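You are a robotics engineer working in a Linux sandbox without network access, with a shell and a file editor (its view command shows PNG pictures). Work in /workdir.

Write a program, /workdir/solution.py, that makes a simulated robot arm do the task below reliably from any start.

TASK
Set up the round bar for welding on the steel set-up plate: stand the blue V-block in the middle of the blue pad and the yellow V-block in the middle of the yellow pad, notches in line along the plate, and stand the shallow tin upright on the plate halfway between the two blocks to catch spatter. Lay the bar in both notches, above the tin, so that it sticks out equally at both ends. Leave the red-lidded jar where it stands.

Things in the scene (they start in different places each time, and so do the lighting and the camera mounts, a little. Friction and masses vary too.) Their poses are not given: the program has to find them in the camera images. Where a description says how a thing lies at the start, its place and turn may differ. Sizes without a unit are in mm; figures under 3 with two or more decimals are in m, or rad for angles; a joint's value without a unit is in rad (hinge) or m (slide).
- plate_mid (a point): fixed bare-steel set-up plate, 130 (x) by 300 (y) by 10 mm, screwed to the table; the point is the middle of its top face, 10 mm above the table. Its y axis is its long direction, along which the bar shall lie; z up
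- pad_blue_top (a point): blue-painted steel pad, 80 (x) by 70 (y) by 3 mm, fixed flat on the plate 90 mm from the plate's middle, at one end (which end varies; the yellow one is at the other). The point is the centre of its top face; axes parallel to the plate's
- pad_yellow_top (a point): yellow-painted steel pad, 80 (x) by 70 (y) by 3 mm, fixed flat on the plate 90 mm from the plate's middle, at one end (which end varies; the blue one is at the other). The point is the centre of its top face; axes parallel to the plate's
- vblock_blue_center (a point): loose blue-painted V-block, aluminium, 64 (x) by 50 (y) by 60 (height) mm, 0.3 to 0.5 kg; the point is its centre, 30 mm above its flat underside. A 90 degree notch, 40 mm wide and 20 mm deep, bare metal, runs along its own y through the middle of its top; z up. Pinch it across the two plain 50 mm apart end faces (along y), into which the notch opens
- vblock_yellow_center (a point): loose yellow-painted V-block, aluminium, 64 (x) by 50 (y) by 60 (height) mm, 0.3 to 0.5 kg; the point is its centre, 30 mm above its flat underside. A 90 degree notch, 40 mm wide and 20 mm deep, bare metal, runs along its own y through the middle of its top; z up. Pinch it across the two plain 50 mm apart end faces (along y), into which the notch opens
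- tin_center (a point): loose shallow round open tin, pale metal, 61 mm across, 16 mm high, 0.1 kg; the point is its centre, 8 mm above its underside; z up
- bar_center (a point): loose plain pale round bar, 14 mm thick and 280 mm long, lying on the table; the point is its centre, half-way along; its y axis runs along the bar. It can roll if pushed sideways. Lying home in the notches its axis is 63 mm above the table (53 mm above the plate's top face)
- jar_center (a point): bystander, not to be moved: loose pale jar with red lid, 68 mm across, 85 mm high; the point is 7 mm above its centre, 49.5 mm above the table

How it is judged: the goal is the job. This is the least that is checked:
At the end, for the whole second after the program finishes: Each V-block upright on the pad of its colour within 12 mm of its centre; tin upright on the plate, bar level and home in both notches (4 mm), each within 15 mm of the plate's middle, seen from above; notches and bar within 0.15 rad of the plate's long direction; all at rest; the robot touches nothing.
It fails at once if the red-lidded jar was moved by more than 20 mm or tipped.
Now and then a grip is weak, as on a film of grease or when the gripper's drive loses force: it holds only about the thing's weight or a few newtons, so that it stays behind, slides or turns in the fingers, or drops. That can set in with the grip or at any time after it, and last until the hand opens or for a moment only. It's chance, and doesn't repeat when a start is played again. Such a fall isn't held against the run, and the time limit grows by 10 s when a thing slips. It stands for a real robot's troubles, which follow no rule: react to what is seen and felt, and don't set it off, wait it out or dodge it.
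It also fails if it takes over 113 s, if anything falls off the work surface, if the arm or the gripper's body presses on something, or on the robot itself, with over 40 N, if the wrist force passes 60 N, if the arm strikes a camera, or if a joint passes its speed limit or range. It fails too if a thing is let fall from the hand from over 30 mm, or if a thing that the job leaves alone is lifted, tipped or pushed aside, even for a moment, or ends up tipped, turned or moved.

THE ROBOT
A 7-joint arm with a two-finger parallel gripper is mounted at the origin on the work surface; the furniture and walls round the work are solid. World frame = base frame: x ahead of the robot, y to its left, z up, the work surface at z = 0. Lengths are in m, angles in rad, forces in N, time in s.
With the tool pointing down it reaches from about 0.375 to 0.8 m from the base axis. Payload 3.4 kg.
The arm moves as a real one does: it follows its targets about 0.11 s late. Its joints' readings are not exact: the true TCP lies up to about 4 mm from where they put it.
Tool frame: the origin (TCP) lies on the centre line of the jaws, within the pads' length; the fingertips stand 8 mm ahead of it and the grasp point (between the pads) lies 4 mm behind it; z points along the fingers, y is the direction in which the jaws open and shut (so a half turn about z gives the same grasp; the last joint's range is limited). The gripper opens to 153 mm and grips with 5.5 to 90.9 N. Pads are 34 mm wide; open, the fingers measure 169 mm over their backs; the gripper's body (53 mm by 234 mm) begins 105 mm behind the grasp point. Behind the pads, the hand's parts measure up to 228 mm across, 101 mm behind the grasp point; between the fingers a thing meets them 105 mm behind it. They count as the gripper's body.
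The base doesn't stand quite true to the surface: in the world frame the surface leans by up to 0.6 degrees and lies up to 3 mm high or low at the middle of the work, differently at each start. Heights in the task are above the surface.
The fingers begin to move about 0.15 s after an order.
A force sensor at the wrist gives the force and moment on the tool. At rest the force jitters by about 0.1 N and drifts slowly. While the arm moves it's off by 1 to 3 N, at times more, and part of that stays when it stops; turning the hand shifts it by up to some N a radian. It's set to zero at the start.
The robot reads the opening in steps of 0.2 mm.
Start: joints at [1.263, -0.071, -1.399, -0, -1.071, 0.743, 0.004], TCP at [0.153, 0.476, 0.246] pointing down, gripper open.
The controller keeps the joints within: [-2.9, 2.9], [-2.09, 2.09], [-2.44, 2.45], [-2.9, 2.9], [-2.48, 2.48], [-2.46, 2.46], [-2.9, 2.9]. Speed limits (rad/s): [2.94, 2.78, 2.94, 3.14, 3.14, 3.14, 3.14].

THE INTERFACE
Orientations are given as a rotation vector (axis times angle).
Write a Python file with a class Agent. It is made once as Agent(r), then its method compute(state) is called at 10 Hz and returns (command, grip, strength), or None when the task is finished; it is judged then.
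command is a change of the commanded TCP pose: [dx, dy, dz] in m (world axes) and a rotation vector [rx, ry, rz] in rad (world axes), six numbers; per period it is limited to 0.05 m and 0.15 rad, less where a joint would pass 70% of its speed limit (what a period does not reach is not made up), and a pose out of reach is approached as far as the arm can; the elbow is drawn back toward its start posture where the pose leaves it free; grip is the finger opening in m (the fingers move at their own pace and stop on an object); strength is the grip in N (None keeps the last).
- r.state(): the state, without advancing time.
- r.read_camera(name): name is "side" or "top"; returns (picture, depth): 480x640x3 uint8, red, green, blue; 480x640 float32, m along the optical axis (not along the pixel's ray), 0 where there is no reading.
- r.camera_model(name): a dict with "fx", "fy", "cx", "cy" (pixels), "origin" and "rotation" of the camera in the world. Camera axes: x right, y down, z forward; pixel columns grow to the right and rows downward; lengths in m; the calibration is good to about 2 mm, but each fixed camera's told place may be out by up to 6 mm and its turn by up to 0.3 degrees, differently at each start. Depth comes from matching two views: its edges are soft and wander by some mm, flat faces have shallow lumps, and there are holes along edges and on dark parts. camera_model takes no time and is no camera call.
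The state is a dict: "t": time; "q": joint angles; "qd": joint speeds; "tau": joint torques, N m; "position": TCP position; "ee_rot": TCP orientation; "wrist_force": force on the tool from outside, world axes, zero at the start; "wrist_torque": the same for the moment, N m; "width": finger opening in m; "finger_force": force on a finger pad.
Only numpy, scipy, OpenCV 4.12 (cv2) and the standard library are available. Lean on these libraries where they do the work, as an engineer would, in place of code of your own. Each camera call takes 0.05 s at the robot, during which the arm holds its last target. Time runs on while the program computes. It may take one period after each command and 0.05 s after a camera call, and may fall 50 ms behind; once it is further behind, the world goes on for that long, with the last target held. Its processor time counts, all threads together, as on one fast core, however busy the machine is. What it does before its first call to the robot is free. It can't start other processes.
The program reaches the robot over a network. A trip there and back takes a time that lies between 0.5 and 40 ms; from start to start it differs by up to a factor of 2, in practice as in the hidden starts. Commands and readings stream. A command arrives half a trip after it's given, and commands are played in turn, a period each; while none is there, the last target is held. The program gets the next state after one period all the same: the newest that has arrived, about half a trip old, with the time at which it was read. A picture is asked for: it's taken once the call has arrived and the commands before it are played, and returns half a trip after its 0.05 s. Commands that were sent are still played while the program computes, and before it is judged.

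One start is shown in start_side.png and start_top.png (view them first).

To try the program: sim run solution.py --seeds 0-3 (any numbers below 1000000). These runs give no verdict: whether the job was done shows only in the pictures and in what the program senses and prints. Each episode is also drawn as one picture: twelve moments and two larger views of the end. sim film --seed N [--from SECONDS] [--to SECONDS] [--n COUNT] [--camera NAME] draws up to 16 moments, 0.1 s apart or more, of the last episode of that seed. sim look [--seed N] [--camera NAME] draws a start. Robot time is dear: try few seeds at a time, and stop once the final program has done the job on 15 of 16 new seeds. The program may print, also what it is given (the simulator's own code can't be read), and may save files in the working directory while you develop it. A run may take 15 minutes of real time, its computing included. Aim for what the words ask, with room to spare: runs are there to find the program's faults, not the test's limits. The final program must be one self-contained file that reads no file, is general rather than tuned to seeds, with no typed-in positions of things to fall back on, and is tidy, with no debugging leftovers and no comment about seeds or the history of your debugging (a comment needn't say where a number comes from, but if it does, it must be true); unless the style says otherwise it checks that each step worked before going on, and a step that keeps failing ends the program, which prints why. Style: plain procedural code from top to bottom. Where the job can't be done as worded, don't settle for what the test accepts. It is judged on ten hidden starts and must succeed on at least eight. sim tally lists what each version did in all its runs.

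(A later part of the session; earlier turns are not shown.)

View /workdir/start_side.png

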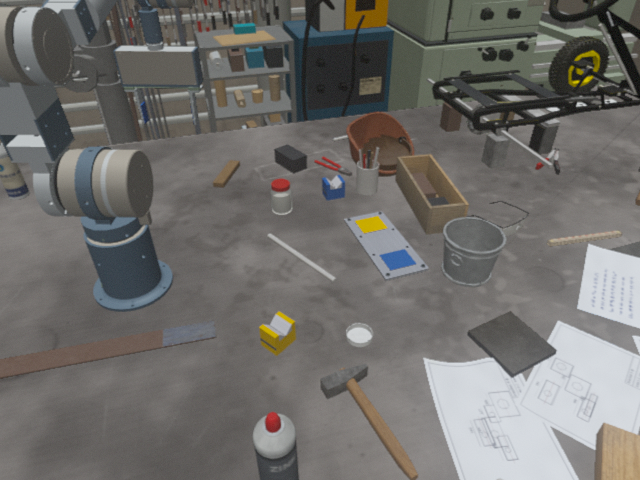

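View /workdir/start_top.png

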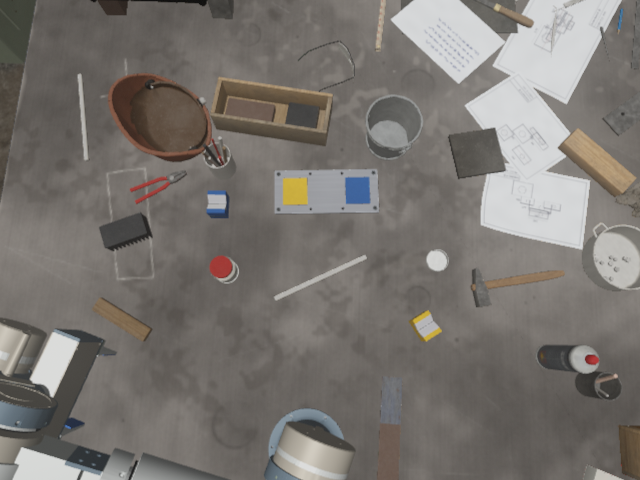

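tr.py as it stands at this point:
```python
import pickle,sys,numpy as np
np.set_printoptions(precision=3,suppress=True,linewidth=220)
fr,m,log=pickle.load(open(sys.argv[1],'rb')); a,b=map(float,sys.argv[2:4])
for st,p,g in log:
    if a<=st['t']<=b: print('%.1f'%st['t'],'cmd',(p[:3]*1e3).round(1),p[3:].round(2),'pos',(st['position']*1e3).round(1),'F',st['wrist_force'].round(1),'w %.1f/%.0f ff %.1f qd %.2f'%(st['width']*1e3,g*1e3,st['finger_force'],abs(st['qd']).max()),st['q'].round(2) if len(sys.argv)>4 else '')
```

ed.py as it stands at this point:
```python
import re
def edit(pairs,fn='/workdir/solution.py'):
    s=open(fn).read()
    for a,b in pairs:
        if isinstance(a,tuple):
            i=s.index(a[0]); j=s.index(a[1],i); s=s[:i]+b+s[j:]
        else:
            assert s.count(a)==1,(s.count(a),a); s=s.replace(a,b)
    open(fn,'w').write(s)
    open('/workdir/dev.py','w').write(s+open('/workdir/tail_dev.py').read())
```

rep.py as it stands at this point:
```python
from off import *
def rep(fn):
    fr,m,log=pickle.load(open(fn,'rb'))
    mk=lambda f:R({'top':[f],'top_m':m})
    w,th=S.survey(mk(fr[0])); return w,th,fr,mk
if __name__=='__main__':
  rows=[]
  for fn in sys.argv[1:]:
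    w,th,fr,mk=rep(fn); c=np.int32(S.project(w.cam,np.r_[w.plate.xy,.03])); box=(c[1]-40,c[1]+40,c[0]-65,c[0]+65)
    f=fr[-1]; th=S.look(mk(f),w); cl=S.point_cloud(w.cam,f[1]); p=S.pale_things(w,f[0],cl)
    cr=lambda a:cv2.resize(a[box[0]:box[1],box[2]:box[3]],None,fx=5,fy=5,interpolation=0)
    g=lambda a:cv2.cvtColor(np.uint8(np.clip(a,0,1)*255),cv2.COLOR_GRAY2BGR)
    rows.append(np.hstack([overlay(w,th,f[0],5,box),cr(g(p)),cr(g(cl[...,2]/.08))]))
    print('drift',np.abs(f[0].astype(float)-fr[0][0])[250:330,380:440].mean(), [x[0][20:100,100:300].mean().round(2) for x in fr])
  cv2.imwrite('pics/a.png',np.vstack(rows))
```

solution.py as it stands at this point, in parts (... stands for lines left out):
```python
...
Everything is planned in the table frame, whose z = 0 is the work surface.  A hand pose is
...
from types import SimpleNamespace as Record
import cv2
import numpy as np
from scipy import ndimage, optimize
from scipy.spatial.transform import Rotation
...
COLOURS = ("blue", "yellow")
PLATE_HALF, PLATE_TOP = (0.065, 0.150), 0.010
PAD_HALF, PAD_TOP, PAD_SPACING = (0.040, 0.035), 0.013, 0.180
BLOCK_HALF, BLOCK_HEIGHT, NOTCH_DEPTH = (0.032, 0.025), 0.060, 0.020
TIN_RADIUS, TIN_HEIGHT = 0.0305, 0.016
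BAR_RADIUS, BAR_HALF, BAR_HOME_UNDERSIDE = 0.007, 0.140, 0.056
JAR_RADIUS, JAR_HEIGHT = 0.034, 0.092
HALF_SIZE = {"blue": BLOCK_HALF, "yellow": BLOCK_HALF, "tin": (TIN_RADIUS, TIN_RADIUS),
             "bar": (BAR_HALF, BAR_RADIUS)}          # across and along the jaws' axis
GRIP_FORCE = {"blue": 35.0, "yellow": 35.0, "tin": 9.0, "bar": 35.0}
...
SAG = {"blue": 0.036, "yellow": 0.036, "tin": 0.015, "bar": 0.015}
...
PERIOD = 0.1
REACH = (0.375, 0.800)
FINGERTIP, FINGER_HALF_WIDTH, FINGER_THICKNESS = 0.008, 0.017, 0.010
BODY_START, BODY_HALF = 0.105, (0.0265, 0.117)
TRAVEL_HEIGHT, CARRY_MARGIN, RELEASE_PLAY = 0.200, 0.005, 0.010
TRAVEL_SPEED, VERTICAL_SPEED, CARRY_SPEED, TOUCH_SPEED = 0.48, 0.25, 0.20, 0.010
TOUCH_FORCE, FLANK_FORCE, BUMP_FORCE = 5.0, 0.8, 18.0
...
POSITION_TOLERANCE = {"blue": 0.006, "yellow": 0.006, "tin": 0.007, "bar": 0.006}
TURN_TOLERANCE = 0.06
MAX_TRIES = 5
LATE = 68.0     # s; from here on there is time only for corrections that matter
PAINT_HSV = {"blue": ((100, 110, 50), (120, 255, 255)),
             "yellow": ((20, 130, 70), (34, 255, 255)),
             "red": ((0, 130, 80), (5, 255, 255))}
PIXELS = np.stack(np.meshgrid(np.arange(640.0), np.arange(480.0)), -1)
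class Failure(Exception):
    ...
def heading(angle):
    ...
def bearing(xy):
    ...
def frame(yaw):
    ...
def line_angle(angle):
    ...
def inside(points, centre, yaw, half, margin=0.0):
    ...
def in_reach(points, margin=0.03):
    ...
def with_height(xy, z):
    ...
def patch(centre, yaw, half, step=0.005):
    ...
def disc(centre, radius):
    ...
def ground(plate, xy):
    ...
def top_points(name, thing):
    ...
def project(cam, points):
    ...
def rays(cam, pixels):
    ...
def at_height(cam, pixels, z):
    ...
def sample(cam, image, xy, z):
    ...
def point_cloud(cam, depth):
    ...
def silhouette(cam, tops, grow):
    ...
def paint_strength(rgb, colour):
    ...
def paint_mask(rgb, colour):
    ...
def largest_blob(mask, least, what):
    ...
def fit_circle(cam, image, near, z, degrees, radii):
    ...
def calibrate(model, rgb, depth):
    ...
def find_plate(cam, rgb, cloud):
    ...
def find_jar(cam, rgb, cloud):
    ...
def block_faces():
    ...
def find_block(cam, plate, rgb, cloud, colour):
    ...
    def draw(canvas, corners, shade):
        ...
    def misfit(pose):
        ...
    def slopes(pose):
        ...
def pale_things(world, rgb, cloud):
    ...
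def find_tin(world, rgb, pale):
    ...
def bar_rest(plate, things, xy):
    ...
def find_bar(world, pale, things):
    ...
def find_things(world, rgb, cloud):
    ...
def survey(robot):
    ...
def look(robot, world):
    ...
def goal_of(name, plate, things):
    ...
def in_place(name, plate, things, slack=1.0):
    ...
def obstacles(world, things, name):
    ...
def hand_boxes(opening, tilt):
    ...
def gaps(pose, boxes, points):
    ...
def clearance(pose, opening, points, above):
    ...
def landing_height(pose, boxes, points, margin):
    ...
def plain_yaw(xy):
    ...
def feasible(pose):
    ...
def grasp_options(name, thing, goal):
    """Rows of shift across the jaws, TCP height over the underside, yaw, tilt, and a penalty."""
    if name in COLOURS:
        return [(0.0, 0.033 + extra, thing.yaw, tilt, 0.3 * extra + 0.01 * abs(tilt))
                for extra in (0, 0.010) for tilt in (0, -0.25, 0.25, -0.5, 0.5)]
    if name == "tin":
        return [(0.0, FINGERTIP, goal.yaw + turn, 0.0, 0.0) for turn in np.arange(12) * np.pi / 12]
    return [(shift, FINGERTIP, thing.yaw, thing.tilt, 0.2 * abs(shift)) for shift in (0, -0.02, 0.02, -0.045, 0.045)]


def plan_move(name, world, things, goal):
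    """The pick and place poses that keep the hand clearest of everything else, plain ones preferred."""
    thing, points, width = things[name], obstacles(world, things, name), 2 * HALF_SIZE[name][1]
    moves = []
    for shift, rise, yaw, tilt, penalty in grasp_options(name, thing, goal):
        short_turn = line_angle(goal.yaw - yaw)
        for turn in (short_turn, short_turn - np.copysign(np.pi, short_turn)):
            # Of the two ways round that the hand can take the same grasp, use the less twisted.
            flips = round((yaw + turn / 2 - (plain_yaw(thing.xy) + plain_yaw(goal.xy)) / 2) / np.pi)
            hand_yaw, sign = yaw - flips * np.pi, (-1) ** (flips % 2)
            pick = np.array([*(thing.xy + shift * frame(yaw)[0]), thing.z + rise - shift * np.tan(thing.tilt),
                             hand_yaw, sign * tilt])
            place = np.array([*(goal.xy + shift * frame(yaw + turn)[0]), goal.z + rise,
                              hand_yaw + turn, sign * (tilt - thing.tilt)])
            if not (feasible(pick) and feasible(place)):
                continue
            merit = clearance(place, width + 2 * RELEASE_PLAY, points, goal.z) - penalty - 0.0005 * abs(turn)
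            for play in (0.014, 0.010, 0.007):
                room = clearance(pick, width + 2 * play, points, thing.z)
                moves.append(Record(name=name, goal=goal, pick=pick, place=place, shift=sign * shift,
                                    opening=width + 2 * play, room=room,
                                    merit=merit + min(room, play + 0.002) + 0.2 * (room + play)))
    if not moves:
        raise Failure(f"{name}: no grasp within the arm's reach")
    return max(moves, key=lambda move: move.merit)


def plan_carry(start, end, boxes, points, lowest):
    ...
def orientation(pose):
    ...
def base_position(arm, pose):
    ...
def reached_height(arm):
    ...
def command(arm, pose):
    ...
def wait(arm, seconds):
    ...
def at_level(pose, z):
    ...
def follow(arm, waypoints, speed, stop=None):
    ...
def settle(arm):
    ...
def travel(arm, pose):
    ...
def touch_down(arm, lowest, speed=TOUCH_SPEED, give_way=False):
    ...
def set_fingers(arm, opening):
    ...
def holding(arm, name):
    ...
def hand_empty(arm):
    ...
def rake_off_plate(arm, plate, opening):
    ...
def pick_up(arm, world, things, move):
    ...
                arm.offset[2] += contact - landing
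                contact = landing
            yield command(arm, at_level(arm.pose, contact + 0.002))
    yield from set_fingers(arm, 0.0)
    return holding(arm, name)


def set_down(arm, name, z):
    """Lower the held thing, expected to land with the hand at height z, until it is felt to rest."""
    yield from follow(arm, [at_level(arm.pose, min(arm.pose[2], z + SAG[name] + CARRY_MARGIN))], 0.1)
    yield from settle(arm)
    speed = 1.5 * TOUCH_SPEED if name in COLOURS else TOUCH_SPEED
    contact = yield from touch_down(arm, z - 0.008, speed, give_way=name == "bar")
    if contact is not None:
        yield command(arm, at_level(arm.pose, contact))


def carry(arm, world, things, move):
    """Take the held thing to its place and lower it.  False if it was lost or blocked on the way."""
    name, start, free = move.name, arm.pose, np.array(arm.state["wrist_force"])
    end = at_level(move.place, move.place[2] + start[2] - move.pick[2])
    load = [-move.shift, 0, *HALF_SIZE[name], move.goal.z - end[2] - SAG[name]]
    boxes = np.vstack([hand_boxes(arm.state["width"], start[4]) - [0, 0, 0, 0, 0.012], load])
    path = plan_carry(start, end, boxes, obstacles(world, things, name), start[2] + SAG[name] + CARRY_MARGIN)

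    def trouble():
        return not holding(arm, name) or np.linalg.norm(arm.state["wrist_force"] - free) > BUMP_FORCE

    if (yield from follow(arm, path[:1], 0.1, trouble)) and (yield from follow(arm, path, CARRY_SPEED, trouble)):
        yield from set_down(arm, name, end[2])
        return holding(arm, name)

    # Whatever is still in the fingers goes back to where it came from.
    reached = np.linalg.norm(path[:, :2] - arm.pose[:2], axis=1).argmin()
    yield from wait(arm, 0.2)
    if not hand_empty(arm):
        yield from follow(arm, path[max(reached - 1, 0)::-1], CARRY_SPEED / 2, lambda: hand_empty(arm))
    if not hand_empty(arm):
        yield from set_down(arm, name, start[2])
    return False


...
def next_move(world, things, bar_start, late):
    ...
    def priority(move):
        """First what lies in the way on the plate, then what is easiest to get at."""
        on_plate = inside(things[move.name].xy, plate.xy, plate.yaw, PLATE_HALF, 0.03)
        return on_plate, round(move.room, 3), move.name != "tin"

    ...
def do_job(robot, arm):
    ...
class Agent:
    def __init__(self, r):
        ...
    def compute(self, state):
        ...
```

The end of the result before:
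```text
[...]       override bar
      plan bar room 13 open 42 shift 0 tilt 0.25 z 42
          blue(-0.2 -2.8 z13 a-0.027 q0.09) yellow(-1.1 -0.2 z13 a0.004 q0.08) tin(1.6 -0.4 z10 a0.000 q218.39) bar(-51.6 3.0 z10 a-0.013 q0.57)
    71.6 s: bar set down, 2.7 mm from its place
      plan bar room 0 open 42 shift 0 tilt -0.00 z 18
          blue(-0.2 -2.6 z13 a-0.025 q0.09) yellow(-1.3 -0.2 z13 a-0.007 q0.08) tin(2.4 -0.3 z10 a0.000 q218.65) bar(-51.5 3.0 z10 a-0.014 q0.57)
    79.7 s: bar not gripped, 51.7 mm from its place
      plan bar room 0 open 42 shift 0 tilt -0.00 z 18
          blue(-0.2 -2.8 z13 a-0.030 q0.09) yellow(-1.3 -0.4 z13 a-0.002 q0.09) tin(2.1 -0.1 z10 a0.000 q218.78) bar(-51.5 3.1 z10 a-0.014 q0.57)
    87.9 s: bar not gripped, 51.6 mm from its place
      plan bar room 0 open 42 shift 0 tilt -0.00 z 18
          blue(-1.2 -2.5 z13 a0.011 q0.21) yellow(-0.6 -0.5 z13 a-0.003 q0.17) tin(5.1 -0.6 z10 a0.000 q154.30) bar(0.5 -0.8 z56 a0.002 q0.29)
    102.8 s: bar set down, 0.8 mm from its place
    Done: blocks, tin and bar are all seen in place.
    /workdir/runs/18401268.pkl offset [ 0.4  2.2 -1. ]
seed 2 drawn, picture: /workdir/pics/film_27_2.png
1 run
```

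```bash
cd /workdir; sim film --seed 7 --from 40.5 --to 43.7 --n 8 --camera top; python3 tr.py runs/18401268.pkl 74.5 77.5; python3 tr.py runs/18401268.pkl 90.5 95
```

View /workdir/pics/film_26_7.png

```text
picture: /workdir/pics/part_1_7.png
74.5 cmd [564.2   1.5 110.9] [2.81 0.  ] pos [561.5   6.1 159.7] F [-0.7  0.2 -0. ] w 42.0/42 ff 0.0 qd 0.34 
74.6 cmd [564.2   1.5  88.6] [2.81 0.  ] pos [560.4   5.9 137.2] F [0.4 1.  0. ] w 42.0/42 ff 0.0 qd 0.35 
74.7 cmd [564.2   1.5  69.1] [2.81 0.  ] pos [559.6   5.9 114.3] F [-1.1  0.2 -0.3] w 42.0/42 ff 0.0 qd 0.31 
74.8 cmd [564.2   1.5  55.1] [2.81 0.  ] pos [559.3   5.8  92.1] F [-0.1  1.3 -1.5] w 42.0/42 ff 0.0 qd 0.27 
74.9 cmd [564.2   1.5  46.8] [2.81 0.  ] pos [559.2   5.7  72.3] F [ 0.3  0.1 -0.9] w 42.0/42 ff 0.0 qd 0.22 
75.0 cmd [564.2   1.5  44. ] [ 2.81 -0.  ] pos [559.2   5.5  57.3] F [ 0.3  0.1 -0.4] w 42.0/42 ff 0.0 qd 0.15 
75.1 cmd [564.2   1.5  44. ] [ 2.81 -0.  ] pos [559.8   5.4  48.4] F [-0.5  0.7 -0.8] w 42.0/42 ff 0.0 qd 0.08 
75.2 cmd [564.2   1.5  43. ] [ 2.81 -0.  ] pos [560.7   5.3  45.2] F [ 0.2 -0.  -0.6] w 42.0/42 ff 0.0 qd 0.03 
75.3 cmd [564.2   1.5  42. ] [ 2.81 -0.  ] pos [561.6   5.3  45.1] F [-0.2 -0.  -0. ] w 42.0/42 ff 0.0 qd 0.01 
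75.4 cmd [564.2   1.5  41. ] [ 2.81 -0.  ] pos [562.3   5.3  45. ] F [-0.   0.1  0.1] w 42.0/42 ff 0.0 qd 0.01 
75.5 cmd [564.2   1.5  40. ] [ 2.81 -0.  ] pos [562.3   5.3  44.2] F [-0.3 -0.2  0.2] w 42.0/42 ff 0.0 qd 0.02 
75.6 cmd [564.2   1.5  39. ] [ 2.81 -0.  ] pos [561.7   5.3  42.5] F [-0.7  0.1  0.1] w 42.0/42 ff 0.0 qd 0.02 
75.7 cmd [564.2   1.5  38. ] [ 2.81 -0.  ] pos [561.2   5.3  40.9] F [ 0.1 -0.2 -0.2] w 42.0/42 ff 0.0 qd 0.02 
75.8 cmd [564.2   1.5  37. ] [ 2.81 -0.  ] pos [561.1   5.3  39.7] F [-0.3 -0.3 -0.2] w 42.0/42 ff 0.0 qd 0.01 
75.9 cmd [564.2   1.5  36. ] [ 2.81 -0.  ] pos [561.1   5.3  38.7] F [ 0.  -0.3  0.4] w 42.0/42 ff 0.0 qd 0.01 
76.0 cmd [564.2   1.5  35. ] [ 2.81 -0.  ] pos [561.1   5.3  37.7] F [ 0.  -0.   0.3] w 42.0/42 ff 0.0 qd 0.01 
76.1 cmd [564.2   1.5  34. ] [ 2.81 -0.  ] pos [561.1   5.3  36.7] F [0.2 0.4 0.2] w 42.0/42 ff 0.0 qd 0.01 
76.2 cmd [564.2   1.5  33. ] [ 2.81 -0.  ] pos [561.1   5.3  35.7] F [0.1 0.2 0.1] w 42.0/42 ff 0.0 qd 0.01 
76.3 cmd [564.2   1.5  32. ] [ 2.81 -0.  ] pos [561.1   5.3  34.7] F [-0.  -0.1  0.3] w 42.0/42 ff 0.0 qd 0.01 
76.4 cmd [564.2   1.5  31. ] [ 2.81 -0.  ] pos [561.1   5.3  33.7] F [-0.1  0.4  1.4] w 42.0/42 ff 0.6 qd 0.01 
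76.5 cmd [564.2   1.5  35.3] [ 2.81 -0.  ] pos [561.2   5.3  33.1] F [-2.  -0.   8.9] w 42.0/42 ff 4.5 qd 0.01 
76.6 cmd [564.2   1.5  35.3] [ 2.81 -0.  ] pos [561.4   5.3  32.9] F [-2.3  0.2 10.4] w 42.0/42 ff 5.3 qd 0.00 
76.7 cmd [564.2   1.5  35.3] [ 2.81 -0.  ] pos [561.5   5.3  33.7] F [-0.4  0.2  0.9] w 42.0/42 ff 0.3 qd 0.02 
76.8 cmd [564.2   1.5  35.3] [ 2.81 -0.  ] pos [561.3   5.3  34.6] F [-0.1  0.   0.1] w 42.0/42 ff 0.0 qd 0.01 
76.9 cmd [564.2   1.5  35.3] [ 2.81 -0.  ] pos [561.    5.3  34.9] F [-0.1  0.1 -0.1] w 42.0/42 ff 0.0 qd 0.01 
77.0 cmd [564.2   1.5  38.3] [2.81 0.  ] pos [561.    5.3  35.1] F [0.  0.  0.1] w 42.0/42 ff 0.0 qd 0.00 
77.1 cmd [564.2   1.5  47.5] [2.81 0.  ] pos [560.8   5.3  35.5] F [-0.2 -0.1 -0.2] w 42.0/42 ff 0.0 qd 0.02 
77.2 cmd [564.2   1.5  62.9] [2.81 0.  ] pos [560.1   5.3  37.8] F [ 0.5 -0.2 -0.7] w 42.0/42 ff 0.0 qd 0.07 
77.3 cmd [564.2   1.5  84.3] [2.81 0.  ] pos [559.4   5.3  45.4] F [-0.1  0.6 -0.3] w 42.0/42 ff 0.0 qd 0.14 
77.4 cmd [564.2   1.5 108.9] [2.81 0.  ] pos [559.8   5.3  59.9] F [ 0.3  0.3 -1.1] w 42.0/42 ff 0.0 qd 0.21 
90.6 cmd [564.3   1.5 155.4] [2.81 0.  ] pos [562.8   6.5 192.5] F [0.7 0.1 0.5] w 42.0/42 ff 0.0 qd 0.18 
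90.7 cmd [564.3   1.5 133.1] [2.81 0.  ] pos [562.4   6.4 179.1] F [1.3 0.2 0.6] w 42.0/42 ff 0.0 qd 0.28 
90.8 cmd [564.3   1.5 110.9] [2.81 0.  ] pos [561.5   6.1 159.7] F [-0.4 -0.8  2.1] w 42.0/42 ff 0.0 qd 0.34 
90.9 cmd [564.3   1.5  88.6] [2.81 0.  ] pos [560.4   5.9 137.2] F [-0.2  0.   0.2] w 42.0/42 ff 0.0 qd 0.34 
91.0 cmd [564.3   1.5  69.1] [2.81 0.  ] pos [559.6   5.8 114.3] F [-0.1  0.   0.1] w 42.0/42 ff 0.0 qd 0.31 
91.1 cmd [564.3   1.5  55.1] [2.81 0.  ] pos [559.3   5.8  92.1] F [ 0.8 -0.1 -0.8] w 42.0/42 ff 0.0 qd 0.27 
91.2 cmd [564.3   1.5  46.8] [2.81 0.  ] pos [559.2   5.6  72.3] F [ 0.4  0.2 -0.9] w 42.0/42 ff 0.0 qd 0.22 
91.3 cmd [564.3   1.5  44. ] [ 2.81 -0.  ] pos [559.2   5.5  57.3] F [-1.2 -0.2 -0.9] w 42.0/42 ff 0.0 qd 0.15 
91.4 cmd [564.3   1.5  44. ] [ 2.81 -0.  ] pos [559.8   5.4  48.5] F [-0.1 -0.2 -1. ] w 42.0/42 ff 0.0 qd 0.08 
91.5 cmd [564.3   1.5  43. ] [ 2.81 -0.  ] pos [560.7   5.3  45.2] F [-0.1 -0.1 -0.6] w 42.0/42 ff 0.0 qd 0.03 
91.6 cmd [564.3   1.5  42. ] [ 2.81 -0.  ] pos [561.6   5.3  45.1] F [-0.   0.1 -0. ] w 42.0/42 ff 0.0 qd 0.01 
91.7 cmd [564.3   1.5  41. ] [ 2.81 -0.  ] pos [562.3   5.3  45. ] F [-0.1 -0.2  0.1] w 42.0/42 ff 0.0 qd 0.01 
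91.8 cmd [564.3   1.5  40. ] [ 2.81 -0.  ] pos [562.3   5.3  44.2] F [0.  0.3 0.1] w 42.0/42 ff 0.0 qd 0.02 
91.9 cmd [564.3   1.5  39. ] [ 2.81 -0.  ] pos [561.7   5.3  42.5] F [-0.   0.  -0.3] w 42.0/42 ff 0.0 qd 0.02 
92.0 cmd [564.3   1.5  38. ] [ 2.81 -0.  ] pos [561.2   5.3  40.9] F [-0.2 -0.   0.1] w 42.0/42 ff 0.0 qd 0.01 
92.1 cmd [564.3   1.5  37. ] [ 2.81 -0.  ] pos [561.1   5.4  39.7] F [-0.3 -0.1 -0.2] w 42.0/42 ff 0.0 qd 0.01 
92.2 cmd [564.3   1.5  36. ] [ 2.81 -0.  ] pos [561.2   5.3  38.7] F [-0.   0.1 -0.3] w 42.0/42 ff 0.0 qd 0.01 
92.3 cmd [564.3   1.5  35. ] [ 2.81 -0.  ] pos [561.2   5.3  37.7] F [ 0.1 -0.1  0.2] w 42.0/42 ff 0.0 qd 0.01 
92.4 cmd [564.3   1.5  34. ] [ 2.81 -0.  ] pos [561.1   5.3  36.7] F [ 0.  -0.2 -0. ] w 42.0/42 ff 0.0 qd 0.01 
92.5 cmd [564.3   1.5  33. ] [ 2.81 -0.  ] pos [561.1   5.3  35.7] F [-0.  -0.2 -0.2] w 42.0/42 ff 0.0 qd 0.01 
92.6 cmd [564.3   1.5  32. ] [ 2.81 -0.  ] pos [561.1   5.3  34.7] F [0.1 0.2 0.2] w 42.0/42 ff 0.0 qd 0.01 
92.7 cmd [564.3   1.5  31. ] [ 2.81 -0.  ] pos [561.1   5.3  33.7] F [0.5 0.3 0.2] w 42.0/42 ff 0.2 qd 0.01 
92.8 cmd [564.3   1.5  30. ] [ 2.81 -0.  ] pos [561.1   5.3  32.8] F [-0.2 -0.  -0.2] w 42.0/42 ff 0.0 qd 0.01 
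92.9 cmd [564.3   1.5  29. ] [ 2.81 -0.  ] pos [561.1   5.3  31.7] F [ 0.2  0.3 -0. ] w 42.0/42 ff 0.0 qd 0.01 
93.0 cmd [564.3   1.5  28. ] [ 2.81 -0.  ] pos [561.    5.3  30.6] F [ 0.2  0.2 -0. ] w 42.0/42 ff 0.0 qd 0.01 
93.1 cmd [564.3   1.5  27. ] [ 2.81 -0.  ] pos [561.    5.3  29.6] F [ 0.3 -0.  -0.3] w 42.0/42 ff 0.0 qd 0.01 
93.2 cmd [564.3   1.5  26. ] [ 2.81 -0.  ] pos [561.    5.3  28.6] F [-0.5  0.1  0.5] w 42.0/42 ff 0.1 qd 0.01 
93.3 cmd [564.3   1.5  25. ] [ 2.81 -0.  ] pos [561.    5.3  27.7] F [-0.3  0.1  0.3] w 42.0/42 ff 0.1 qd 0.01 
93.4 cmd [564.3   1.5  24. ] [ 2.81 -0.  ] pos [561.    5.3  26.7] F [-0.3  0.1  0.2] w 42.0/42 ff 0.1 qd 0.01 
93.5 cmd [564.3   1.5  23. ] [ 2.81 -0.  ] pos [561.1   5.3  25.7] F [-0.3  0.2  0.1] w 42.0/42 ff 0.1 qd 0.01 
93.6 cmd [564.3   1.5  22. ] [ 2.81 -0.  ] pos [561.1   5.3  24.7] F [-0.4 -0.2  0.1] w 42.0/42 ff 0.1 qd 0.01 
93.7 cmd [564.3   1.5  21. ] [ 2.81 -0.  ] pos [561.1   5.3  23.7] F [ 0.  -0.   0.4] w 42.0/42 ff 0.1 qd 0.01 
93.8 cmd [564.3   1.5  20. ] [ 2.81 -0.  ] pos [561.1   5.3  22.7] F [ 0.1 -0.2  0.2] w 42.0/42 ff 0.1 qd 0.01 
93.9 cmd [564.3   1.5  19. ] [ 2.81 -0.  ] pos [561.1   5.3  21.7] F [-0.3 -0.4  0.2] w 42.0/42 ff 0.1 qd 0.01 
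94.0 cmd [564.3   1.5  18. ] [ 2.81 -0.  ] pos [561.1   5.3  20.7] F [-0.4 -0.2  0. ] w 42.0/42 ff 0.1 qd 0.01 
94.1 cmd [564.3   1.5  17. ] [ 2.81 -0.  ] pos [561.1   5.3  19.7] F [-0.1  0.   0.1] w 42.0/42 ff 0.1 qd 0.01 
94.2 cmd [564.3   1.5  16. ] [ 2.81 -0.  ] pos [561.1   5.3  18.7] F [-0.6 -0.   0.4] w 42.0/42 ff 0.1 qd 0.01 
94.3 cmd [564.3   1.5  20. ] [ 2.81 -0.  ] pos [561.1   5.3  17.8] F [-4.  -0.  15.4] w 42.0/42 ff 7.4 qd 0.01 
94.4 cmd [564.3   1.5  20. ] [ 2.81 -0.  ] pos [561.1   5.3  17.8] F [-4.7 -0.2 14.8] w 42.0/0 ff 7.4 qd 0.01 
94.5 cmd [564.3   1.5  20. ] [ 2.81 -0.  ] pos [561.3   5.3  18.3] F [0.  0.2 0. ] w 42.0/0 ff 0.1 qd 0.01 
94.6 cmd [564.3   1.5  20. ] [ 2.81 -0.  ] pos [561.1   5.3  19.2] F [-0.   0.1  0.3] w 39.4/0 ff 0.0 qd 0.01 
94.7 cmd [564.3   1.5  20. ] [ 2.81 -0.  ] pos [561.2   5.3  19.8] F [0.1 0.2 0.1] w 21.4/0 ff 0.0 qd 0.01 
94.8 cmd [564.3   1.5  20. ] [ 2.81 -0.  ] pos [560.9   5.3  20. ] F [-0.3  0.2 -3.3] w 13.8/0 ff 35.0 qd 0.00 
94.9 cmd [564.3   1.5  21.2] [2.81 0.  ] pos [560.9   5.3  20. ] F [-0.   0.1 -3.1] w 13.8/0 ff 35.0 qd 0.00 
95.0 cmd [564.3   1.5  24.6] [2.81 0.  ] pos [560.8   5.3  20.1] F [ 0.   0.1 -3.1] w 13.8/0 ff 35.0 qd 0.01
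```

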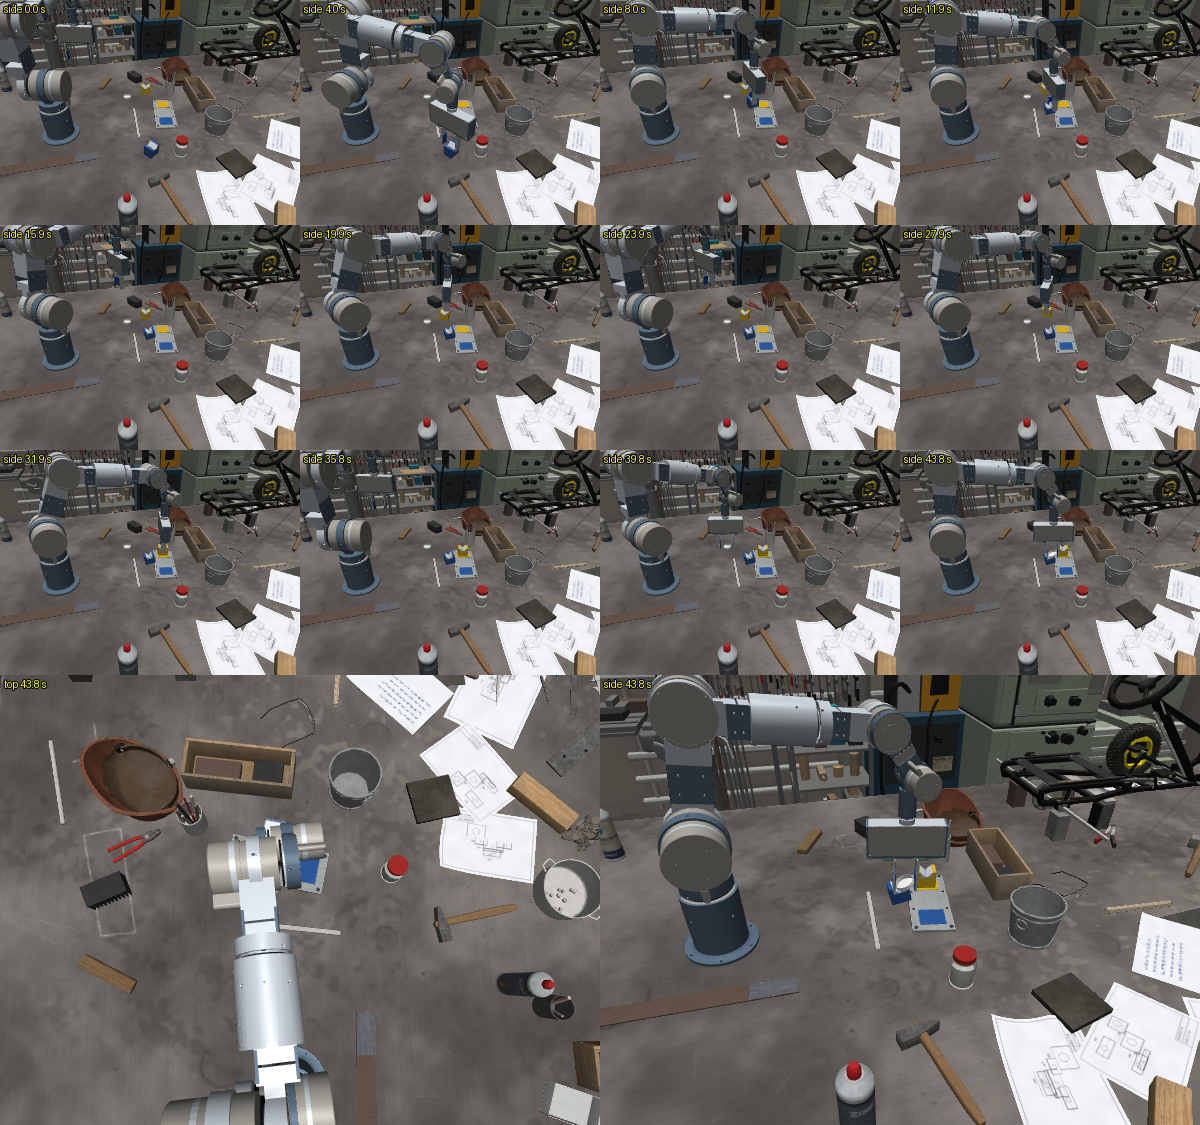

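```bash
cd /workdir; cat > e5.py <<'E'
from ed import edit
edit([
("for shift in (0, -0.02, 0.02, -0.045, 0.045)]","\n            for shift in (0, -0.02, 0.02, -0.035, 0.035, -0.045, 0.045)]"),
("0.2 * abs(shift)) \n","0.2 * abs(shift))\n"),
(("            merit = clearance(place","    if not moves:"),'''            place_room = clearance(place, width + 2 * RELEASE_PLAY, points, goal.z)
            for play in (0.014, 0.010, 0.007):
                pick_room = clearance(pick, width + 2 * play, points, thing.z)
                room = min(pick_room, place_room)
                merit = (5 * min(room, 0.004) + min(pick_room, play + 0.002) + place_room
                         + 0.2 * (pick_room + play) - penalty - 0.0005 * abs(turn))
                moves.append(Record(name=name, goal=goal, pick=pick, place=place, shift=sign * shift,
                                    opening=width + 2 * play, room=room, merit=merit))
'''),
(("def set_down","def carry"),'''def set_down(arm, name, z, boxes, points):
    """Lower the held thing, expected to land with the hand at height z, until it is felt to rest."""
    free_down_to = max(landing_height(arm.pose, boxes, points, 0.004), z + SAG[name]) + CARRY_MARGIN
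    yield from follow(arm, [at_level(arm.pose, min(arm.pose[2], free_down_to))], 0.1)
    yield from settle(arm)
    speed = 1.5 * TOUCH_SPEED if name in COLOURS else TOUCH_SPEED
    contact = yield from touch_down(arm, z - 0.008, speed, give_way=name == "bar")
    if contact is not None:
        yield command(arm, at_level(arm.pose, contact))


'''),
("    path = plan_carry(start, end, boxes, obstacles(world, things, name), start[2]","    points = obstacles(world, things, name)\n    path = plan_carry(start, end, boxes, points, start[2]"),
("set_down(arm, name, end[2])","set_down(arm, name, end[2], boxes, points)"),
("set_down(arm, name, start[2])","set_down(arm, name, start[2], boxes, points)"),
("PLATE_HALF, 0.03)","PLATE_HALF, 0.04)"),
])
E
python3 e5.py
cat dev.py tail_sc.py > scA.py; echo "BAD={'blue':[(-.070,-0.10,.010,.3)],'tin':[(-.074,0,.010,np.pi/2)],'bar':[(-.073,0.01,.008,np.pi/2)]}" >> scA.py
sim run scA.py --seeds 7
```

```text
seed 7: ran (100.44 s, 2.11 s of it while the program computed)
  peaks (forces smoothed over 0.04 s; joint_speed as a share of its limit): {'wrist_N': 27.56, 'joint_speed': 0.37}
  printed:
      override blue
      plan blue room 16 open 78 shift 0 tilt 0.00 z 33
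    14.2 s: blue set down, 27.9 mm from its place
      plan blue room 15 open 78 shift 0 tilt 0.00 z 33
          blue(5.2 -0.2 z13 a-0.003 q0.10)
    27.0 s: blue set down, 5.2 mm from its place
      plan yellow room 16 open 78 shift 0 tilt 0.00 z 33
          blue(5.1 -0.4 z13 a-0.007 q0.09) yellow(-0.2 -0.5 z13 a-0.006 q0.07)
    39.7 s: yellow set down, 0.6 mm from its place
      override tin
      plan tin room 16 open 89 shift 0 tilt 0.00 z 8
          blue(5.2 -0.1 z13 a-0.007 q0.09) yellow(-0.2 -0.5 z13 a-0.006 q0.07)
    53.2 s: tin set down, 6.3 mm from its place
      plan tin room 0 open 89 shift 0 tilt 0.00 z 8
          blue(5.1 -0.2 z13 a-0.006 q0.09) yellow(-0.3 -0.7 z13 a0.001 q0.07) tin(2.2 -1.2 z10 a0.000 q209.70)
    66.4 s: tin set down, 2.5 mm from its place
      override bar
      plan bar room 16 open 42 shift 0 tilt -0.00 z 8
          blue(5.3 -0.2 z13 a-0.002 q0.09) yellow(-0.2 -0.6 z13 a-0.006 q0.07) tin(2.3 -1.2 z10 a0.000 q209.73)
    80.1 s: bar set down, 2.9 mm from its place
      plan bar room 0 open 42 shift 0 tilt -0.00 z 8
          blue(5.4 0.0 z13 a0.010 q0.19) yellow(0.7 -0.5 z13 a0.013 q0.15) tin(2.3 -1.0 z10 a0.000 q167.66) bar(1.1 2.1 z56 a-0.002 q0.36)
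    98.8 s: bar set down, 2.7 mm from its place
    Done: blocks, tin and bar are all seen in place.
    /workdir/runs/18481440.pkl offset [ 3.  -0.  -0.2]
seed 7 drawn, picture: /workdir/pics/film_28_7.png
1 run
```

View /workdir/pics/film_28_7.png

```bash
cd /workdir; python3 tr.py runs/18481440.pkl 84 90 | cut -c1-130; python3 - <<'E'
from rep import *
w,th,fr,mk=rep('runs/18481440.pkl'); c=np.int32(S.project(w.cam,np.r_[w.plate.xy,.03])); box=(c[1]-35,c[1]+55,c[0]-65,c[0]+65)
ims=[]
for i in (1,4,6):
    th=S.look(mk(fr[i]),w); ims.append(overlay(w,th,fr[i][0],5,box)); print(th['blue'])
cv2.imwrite('pics/a.png',np.hstack(ims))
E
```

View /workdir/pics/a.png

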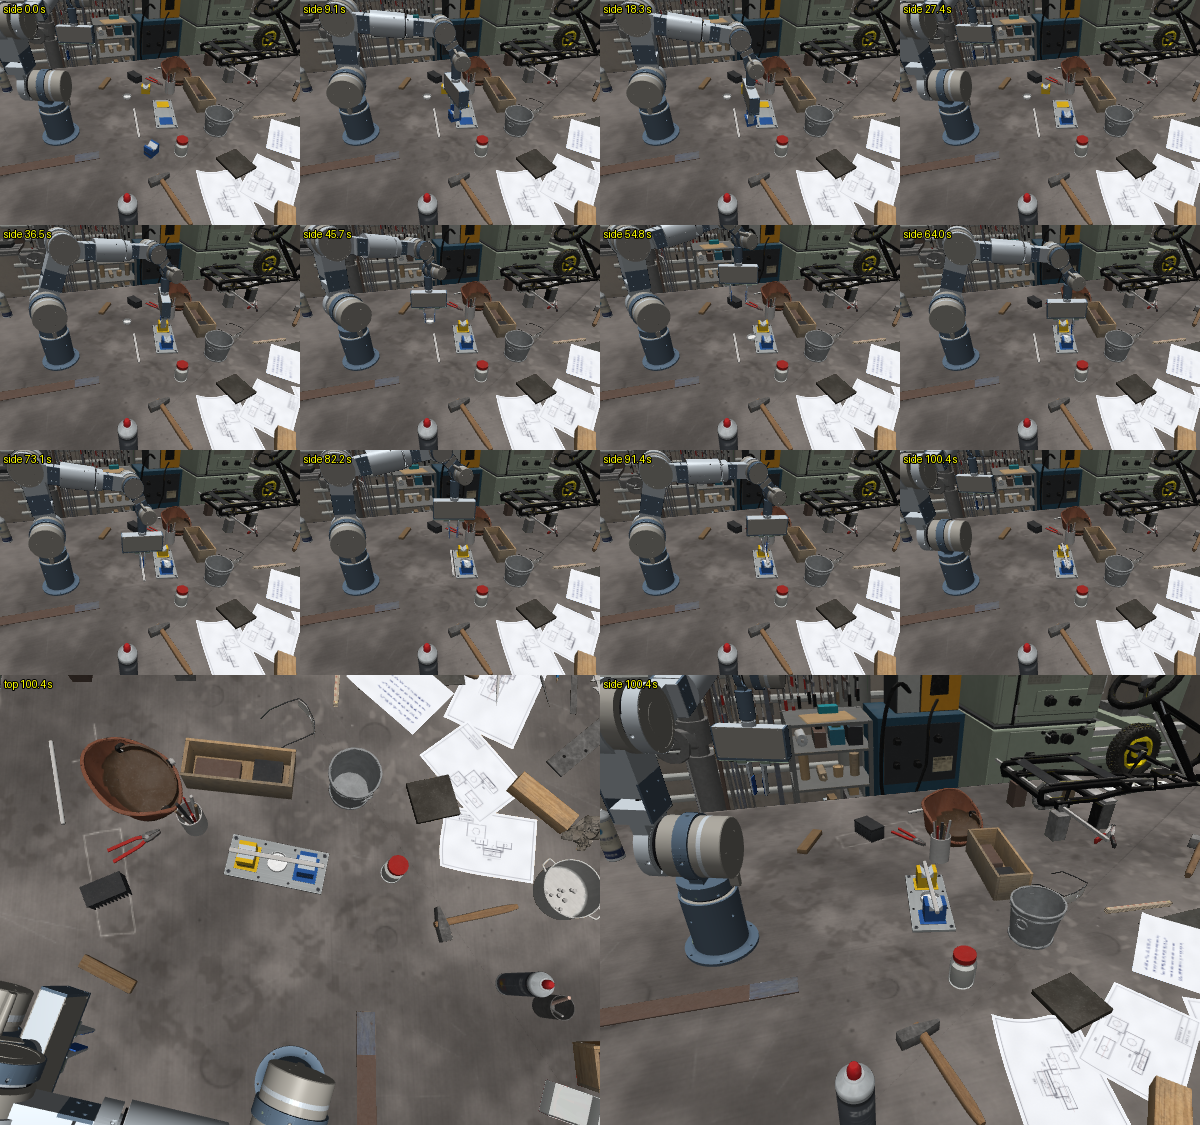

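```text
84.0 cmd [555.9  61.   22. ] [ 2.92 -0.  ] pos [559.3  61.4  28.1] F [-0.3 -0.   0.3] w 42.0/42 ff 0.0 qd 0.02 
84.1 cmd [555.9  61.   21. ] [ 2.92 -0.  ] pos [559.2  61.4  26.9] F [-0.1 -0.3  0.2] w 42.0/42 ff 0.0 qd 0.01 
84.2 cmd [555.9  61.   20. ] [ 2.92 -0.  ] pos [559.2  61.4  25.9] F [-0.2 -0.  -0.1] w 42.0/42 ff 0.0 qd 0.01 
84.3 cmd [555.9  61.   19. ] [ 2.92 -0.  ] pos [559.2  61.4  24.9] F [-0.1  0.3  0.1] w 42.0/42 ff 0.0 qd 0.01 
84.4 cmd [555.9  61.   18. ] [ 2.92 -0.  ] pos [559.2  61.4  23.9] F [-0.2  0.   0.1] w 42.0/42 ff 0.0 qd 0.01 
84.5 cmd [555.9  61.   17. ] [ 2.92 -0.  ] pos [559.1  61.4  22.9] F [-0.   0.1 -0.1] w 42.0/42 ff 0.0 qd 0.01 
84.6 cmd [555.9  61.   16. ] [ 2.92 -0.  ] pos [559.1  61.4  21.8] F [ 0.  -0.1 -0.1] w 42.0/42 ff 0.0 qd 0.01 
84.7 cmd [555.9  61.   15. ] [ 2.92 -0.  ] pos [559.1  61.4  20.8] F [-0.1  0.2  0.2] w 42.0/42 ff 0.0 qd 0.01 
84.8 cmd [555.9  61.   18.5] [ 2.92 -0.  ] pos [559.2  61.4  20.5] F [-4.9 -0.8 18.4] w 42.0/42 ff 9.3 qd 0.00 
84.9 cmd [555.9  61.   18.5] [ 2.92 -0.  ] pos [559.2  61.4  20.5] F [-6.  -1.  18.2] w 42.0/17 ff 9.3 qd 0.00 
85.0 cmd [555.9  61.   18.5] [ 2.92 -0.  ] pos [559.3  61.4  20.7] F [-0.1 -0.1  0. ] w 42.0/17 ff 0.0 qd 0.00 
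85.1 cmd [555.9  61.   18.5] [ 2.92 -0.  ] pos [559.2  61.4  20.9] F [-0.  -0.3 -0.1] w 39.4/17 ff 0.0 qd 0.01 
85.2 cmd [555.9  61.   18.5] [ 2.92 -0.  ] pos [559.   61.4  21.2] F [-0.1 -0.2 -0.1] w 22.6/17 ff 0.0 qd 0.01 
85.3 cmd [555.9  61.   18.5] [ 2.92 -0.  ] pos [559.1  61.4  21.6] F [-0.1  0.1  0.1] w 17.6/17 ff 0.0 qd 0.00 
85.4 cmd [555.9  61.   18.5] [ 2.92 -0.  ] pos [558.9  61.3  21.8] F [-0.7  0.1 -0.2] w 17.0/17 ff 0.3 qd 0.00 
85.5 cmd [555.5  61.1  18.5] [2.92 0.  ] pos [558.9  61.4  21.9] F [-0.5  0.1 -0.1] w 17.0/17 ff 0.3 qd 0.00 
85.6 cmd [554.1  61.4  18.5] [2.92 0.  ] pos [559.   61.4  22. ] F [-0.6  0.1 -0. ] w 17.0/17 ff 0.2 qd 0.01 
85.7 cmd [551.8  61.9  18.5] [2.92 0.  ] pos [558.9  61.3  22.4] F [-0.1 -0.1  0.1] w 17.0/17 ff 0.0 qd 0.02 
85.8 cmd [548.6  62.6  18.5] [2.92 0.  ] pos [558.2  61.3  22.8] F [ 0.3 -0.5  0.1] w 17.0/17 ff 0.0 qd 0.05 
85.9 cmd [544.9  63.5  18.5] [2.92 0.  ] pos [555.9  61.6  22.6] F [ 0.2 -0.  -0.2] w 17.0/17 ff 0.2 qd 0.08 
86.0 cmd [541.3  64.3  18.5] [2.92 0.  ] pos [552.8  62.5  22.3] F [ 0.7 -0.8  0.6] w 17.0/17 ff 0.3 qd 0.10 
86.1 cmd [537.6  65.1  18.5] [2.92 0.  ] pos [548.9  63.5  22.2] F [ 0.6 -1.   0.2] w 17.0/17 ff 0.3 qd 0.11 
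86.2 cmd [534.   65.9  18.5] [2.92 0.  ] pos [545.2  64.4  22.2] F [1.1 0.1 0.4] w 17.0/17 ff 0.4 qd 0.11 
86.3 cmd [530.8  66.6  18.5] [2.92 0.  ] pos [541.5  65.3  22.1] F [ 0.9 -0.2  0.3] w 17.0/17 ff 0.4 qd 0.10 
86.4 cmd [528.5  67.2  18.5] [2.92 0.  ] pos [537.9  66.1  22.1] F [ 0.7 -0.5 -0.1] w 17.0/17 ff 0.3 qd 0.10 
86.5 cmd [527.1  67.5  18.5] [2.92 0.  ] pos [534.6  66.9  22. ] F [0.5 0.1 0.4] w 17.0/17 ff 0.3 qd 0.09 
86.6 cmd [526.6  67.6  18.5] [2.92 0.  ] pos [532.   67.4  21.9] F [ 0.3 -0.4 -0.1] w 17.0/17 ff 0.3 qd 0.06 
86.7 cmd [526.6  67.6  18.5] [2.92 0.  ] pos [530.6  67.8  21.9] F [ 0.3 -0.2  0.3] w 17.0/17 ff 0.3 qd 0.03 
86.8 cmd [526.6  67.6  18.5] [2.92 0.  ] pos [530.   67.9  21.9] F [ 0.5 -0.7  0.3] w 17.0/42 ff 0.3 qd 0.01 
86.9 cmd [526.6  67.6  18.5] [2.92 0.  ] pos [530.   67.9  21.9] F [ 0.6 -0.5  0.3] w 17.0/42 ff 0.3 qd 0.00 
87.0 cmd [526.6  67.6  18.5] [2.92 0.  ] pos [529.9  67.9  21.9] F [ 0.  -0.2 -0.1] w 19.6/42 ff 0.0 qd 0.00 
87.1 cmd [526.6  67.6  18.5] [2.92 0.  ] pos [529.8  67.9  21.8] F [-0.  -0.4 -0.5] w 36.4/42 ff 0.0 qd 0.00 
87.2 cmd [526.6  67.6  18.5] [2.92 0.  ] pos [529.7  67.9  21.7] F [-0.  -0.2 -0.2] w 41.4/42 ff 0.0 qd 0.00 
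87.3 cmd [526.6  67.6  18.5] [2.92 0.  ] pos [529.6  67.9  21.7] F [-0.1 -0.2 -0.3] w 42.0/42 ff 0.0 qd 0.00 
87.4 cmd [526.6  67.6  17.5] [2.92 0.  ] pos [529.7  67.9  21.8] F [-0.1 -0.3 -0.4] w 42.0/42 ff 0.0 qd 0.00 
87.5 cmd [526.6  67.6  16.5] [2.92 0.  ] pos [529.7  67.9  21.8] F [-0.1 -0.  -0.1] w 42.0/42 ff 0.0 qd 0.01 
87.6 cmd [526.6  67.6  15.5] [2.92 0.  ] pos [529.8  67.9  21.5] F [-0.1  0.  -0.2] w 42.0/42 ff 0.0 qd 0.01 
87.7 cmd [526.6  67.6  14.5] [2.92 0.  ] pos [529.8  67.9  20.8] F [ 0.1 -0.2 -0.3] w 42.0/42 ff 0.0 qd 0.01 
87.8 cmd [526.6  67.6  13.5] [2.92 0.  ] pos [529.8  67.9  19.5] F [ 0.2 -0.6 -0.5] w 42.0/42 ff 0.0 qd 0.02 
87.9 cmd [526.6  67.6  12.5] [2.92 0.  ] pos [529.7  67.9  18.2] F [ 0.  -0.3 -0.1] w 42.0/42 ff 0.0 qd 0.02 
88.0 cmd [526.6  67.6  11.5] [2.92 0.  ] pos [529.7  67.9  17.1] F [-0.1 -0.4 -0.1] w 42.0/42 ff 0.0 qd 0.01 
88.1 cmd [526.6  67.6  10.5] [2.92 0.  ] pos [529.8  68.   16.1] F [-0.2 -0.3 -0.3] w 42.0/42 ff 0.0 qd 0.01 
88.2 cmd [526.6  67.6   9.5] [2.92 0.  ] pos [529.8  67.9  15.1] F [ 0.1 -0.7 -0.3] w 42.0/42 ff 0.0 qd 0.01 
88.3 cmd [526.6  67.6   8.5] [2.92 0.  ] pos [529.8  68.   14.1] F [-0.1 -0.2 -0. ] w 42.0/42 ff 0.0 qd 0.01 
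88.4 cmd [526.6  67.6   7.5] [2.92 0.  ] pos [529.8  68.   13.1] F [ 0.1 -0.3 -0. ] w 42.0/42 ff 0.0 qd 0.01 
88.5 cmd [526.6  67.6   6.5] [2.92 0.  ] pos [529.8  68.   12.1] F [-0.2 -0.4 -0.1] w 42.0/42 ff 0.0 qd 0.01 
88.6 cmd [526.6  67.6   5.5] [2.92 0.  ] pos [529.8  68.   11.1] F [ 0.1 -0.1 -0.1] w 42.0/42 ff 0.0 qd 0.01 
88.7 cmd [526.6  67.6   9.6] [2.92 0.  ] pos [529.8  67.9  10.4] F [-4.3 -1.  21.3] w 42.0/42 ff 10.9 qd 0.00 
88.8 cmd [526.6  67.6   9.6] [2.92 0.  ] pos [529.8  68.   10.4] F [-4.3 -0.6 15.4] w 42.0/0 ff 7.9 qd 0.00 
88.9 cmd [526.6  67.6   9.6] [2.92 0.  ] pos [530.1  68.   11. ] F [ 0.1 -0.4 -0.2] w 42.0/0 ff 0.0 qd 0.02 
89.0 cmd [526.6  67.6   9.6] [2.92 0.  ] pos [529.8  68.   11.9] F [-0.3 -0.1  0. ] w 39.4/0 ff 0.0 qd 0.01 
89.1 cmd [526.6  67.6   9.6] [2.92 0.  ] pos [529.9  68.   12.4] F [-0.1 -0.2 -0.3] w 21.4/0 ff 0.0 qd 0.01 
89.2 cmd [526.6  67.6   9.6] [2.92 0.  ] pos [529.7  67.9  12.6] F [ 0.  -0.  -3.1] w 13.8/0 ff 35.0 qd 0.00 
89.3 cmd [526.6  67.6  10.7] [2.92 0.  ] pos [529.7  67.9  12.6] F [ 0.  -0.  -3.1] w 13.8/0 ff 35.0 qd 0.00 
89.4 cmd [526.6  67.6  14. ] [2.92 0.  ] pos [529.5  67.9  12.7] F [ 0.   0.  -3.4] w 13.8/0 ff 35.0 qd 0.01 
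89.5 cmd [526.6  67.6  19.5] [2.92 0.  ] pos [529.2  67.9  13.5] F [-0.1 -0.  -3.4] w 13.8/0 ff 35.0 qd 0.02 
89.6 cmd [526.6  67.6  27.1] [2.92 0.  ] pos [529.   67.9  16.3] F [-0.2  0.4 -3.9] w 13.8/0 ff 35.0 qd 0.05 
89.7 cmd [526.6  67.6  35.9] [2.92 0.  ] pos [529.3  67.9  21.6] F [ 0.2 -0.1 -3.7] w 13.8/0 ff 35.0 qd 0.07 
89.8 cmd [526.6  67.6  44.6] [2.92 0.  ] pos [529.6  67.9  29.1] F [ 0.4 -0.7 -3.4] w 13.8/0 ff 35.0 qd 0.09 
89.9 cmd [526.6  67.6  53.4] [2.92 0.  ] pos [530.1  68.   38. ] F [ 0.7 -0.  -3.5] w 13.8/0 ff 35.0 qd 0.10 
namespace(xy=array([ 0.5, -0. ]), z=0.0, yaw=np.float64(1.4820536453582607), tilt=0.0, misfit=np.float64(0.09317247737722398))
namespace(xy=array([ 0.6, -0.1]), z=0.013, yaw=np.float64(1.3472700125184367), tilt=0.0, misfit=np.float64(0.09451143555366755))
namespace(xy=array([ 0.6, -0.1]), z=0.013, yaw=np.float64(1.3525063131172457), tilt=0.0, misfit=np.float64(0.09420906993307533))
```

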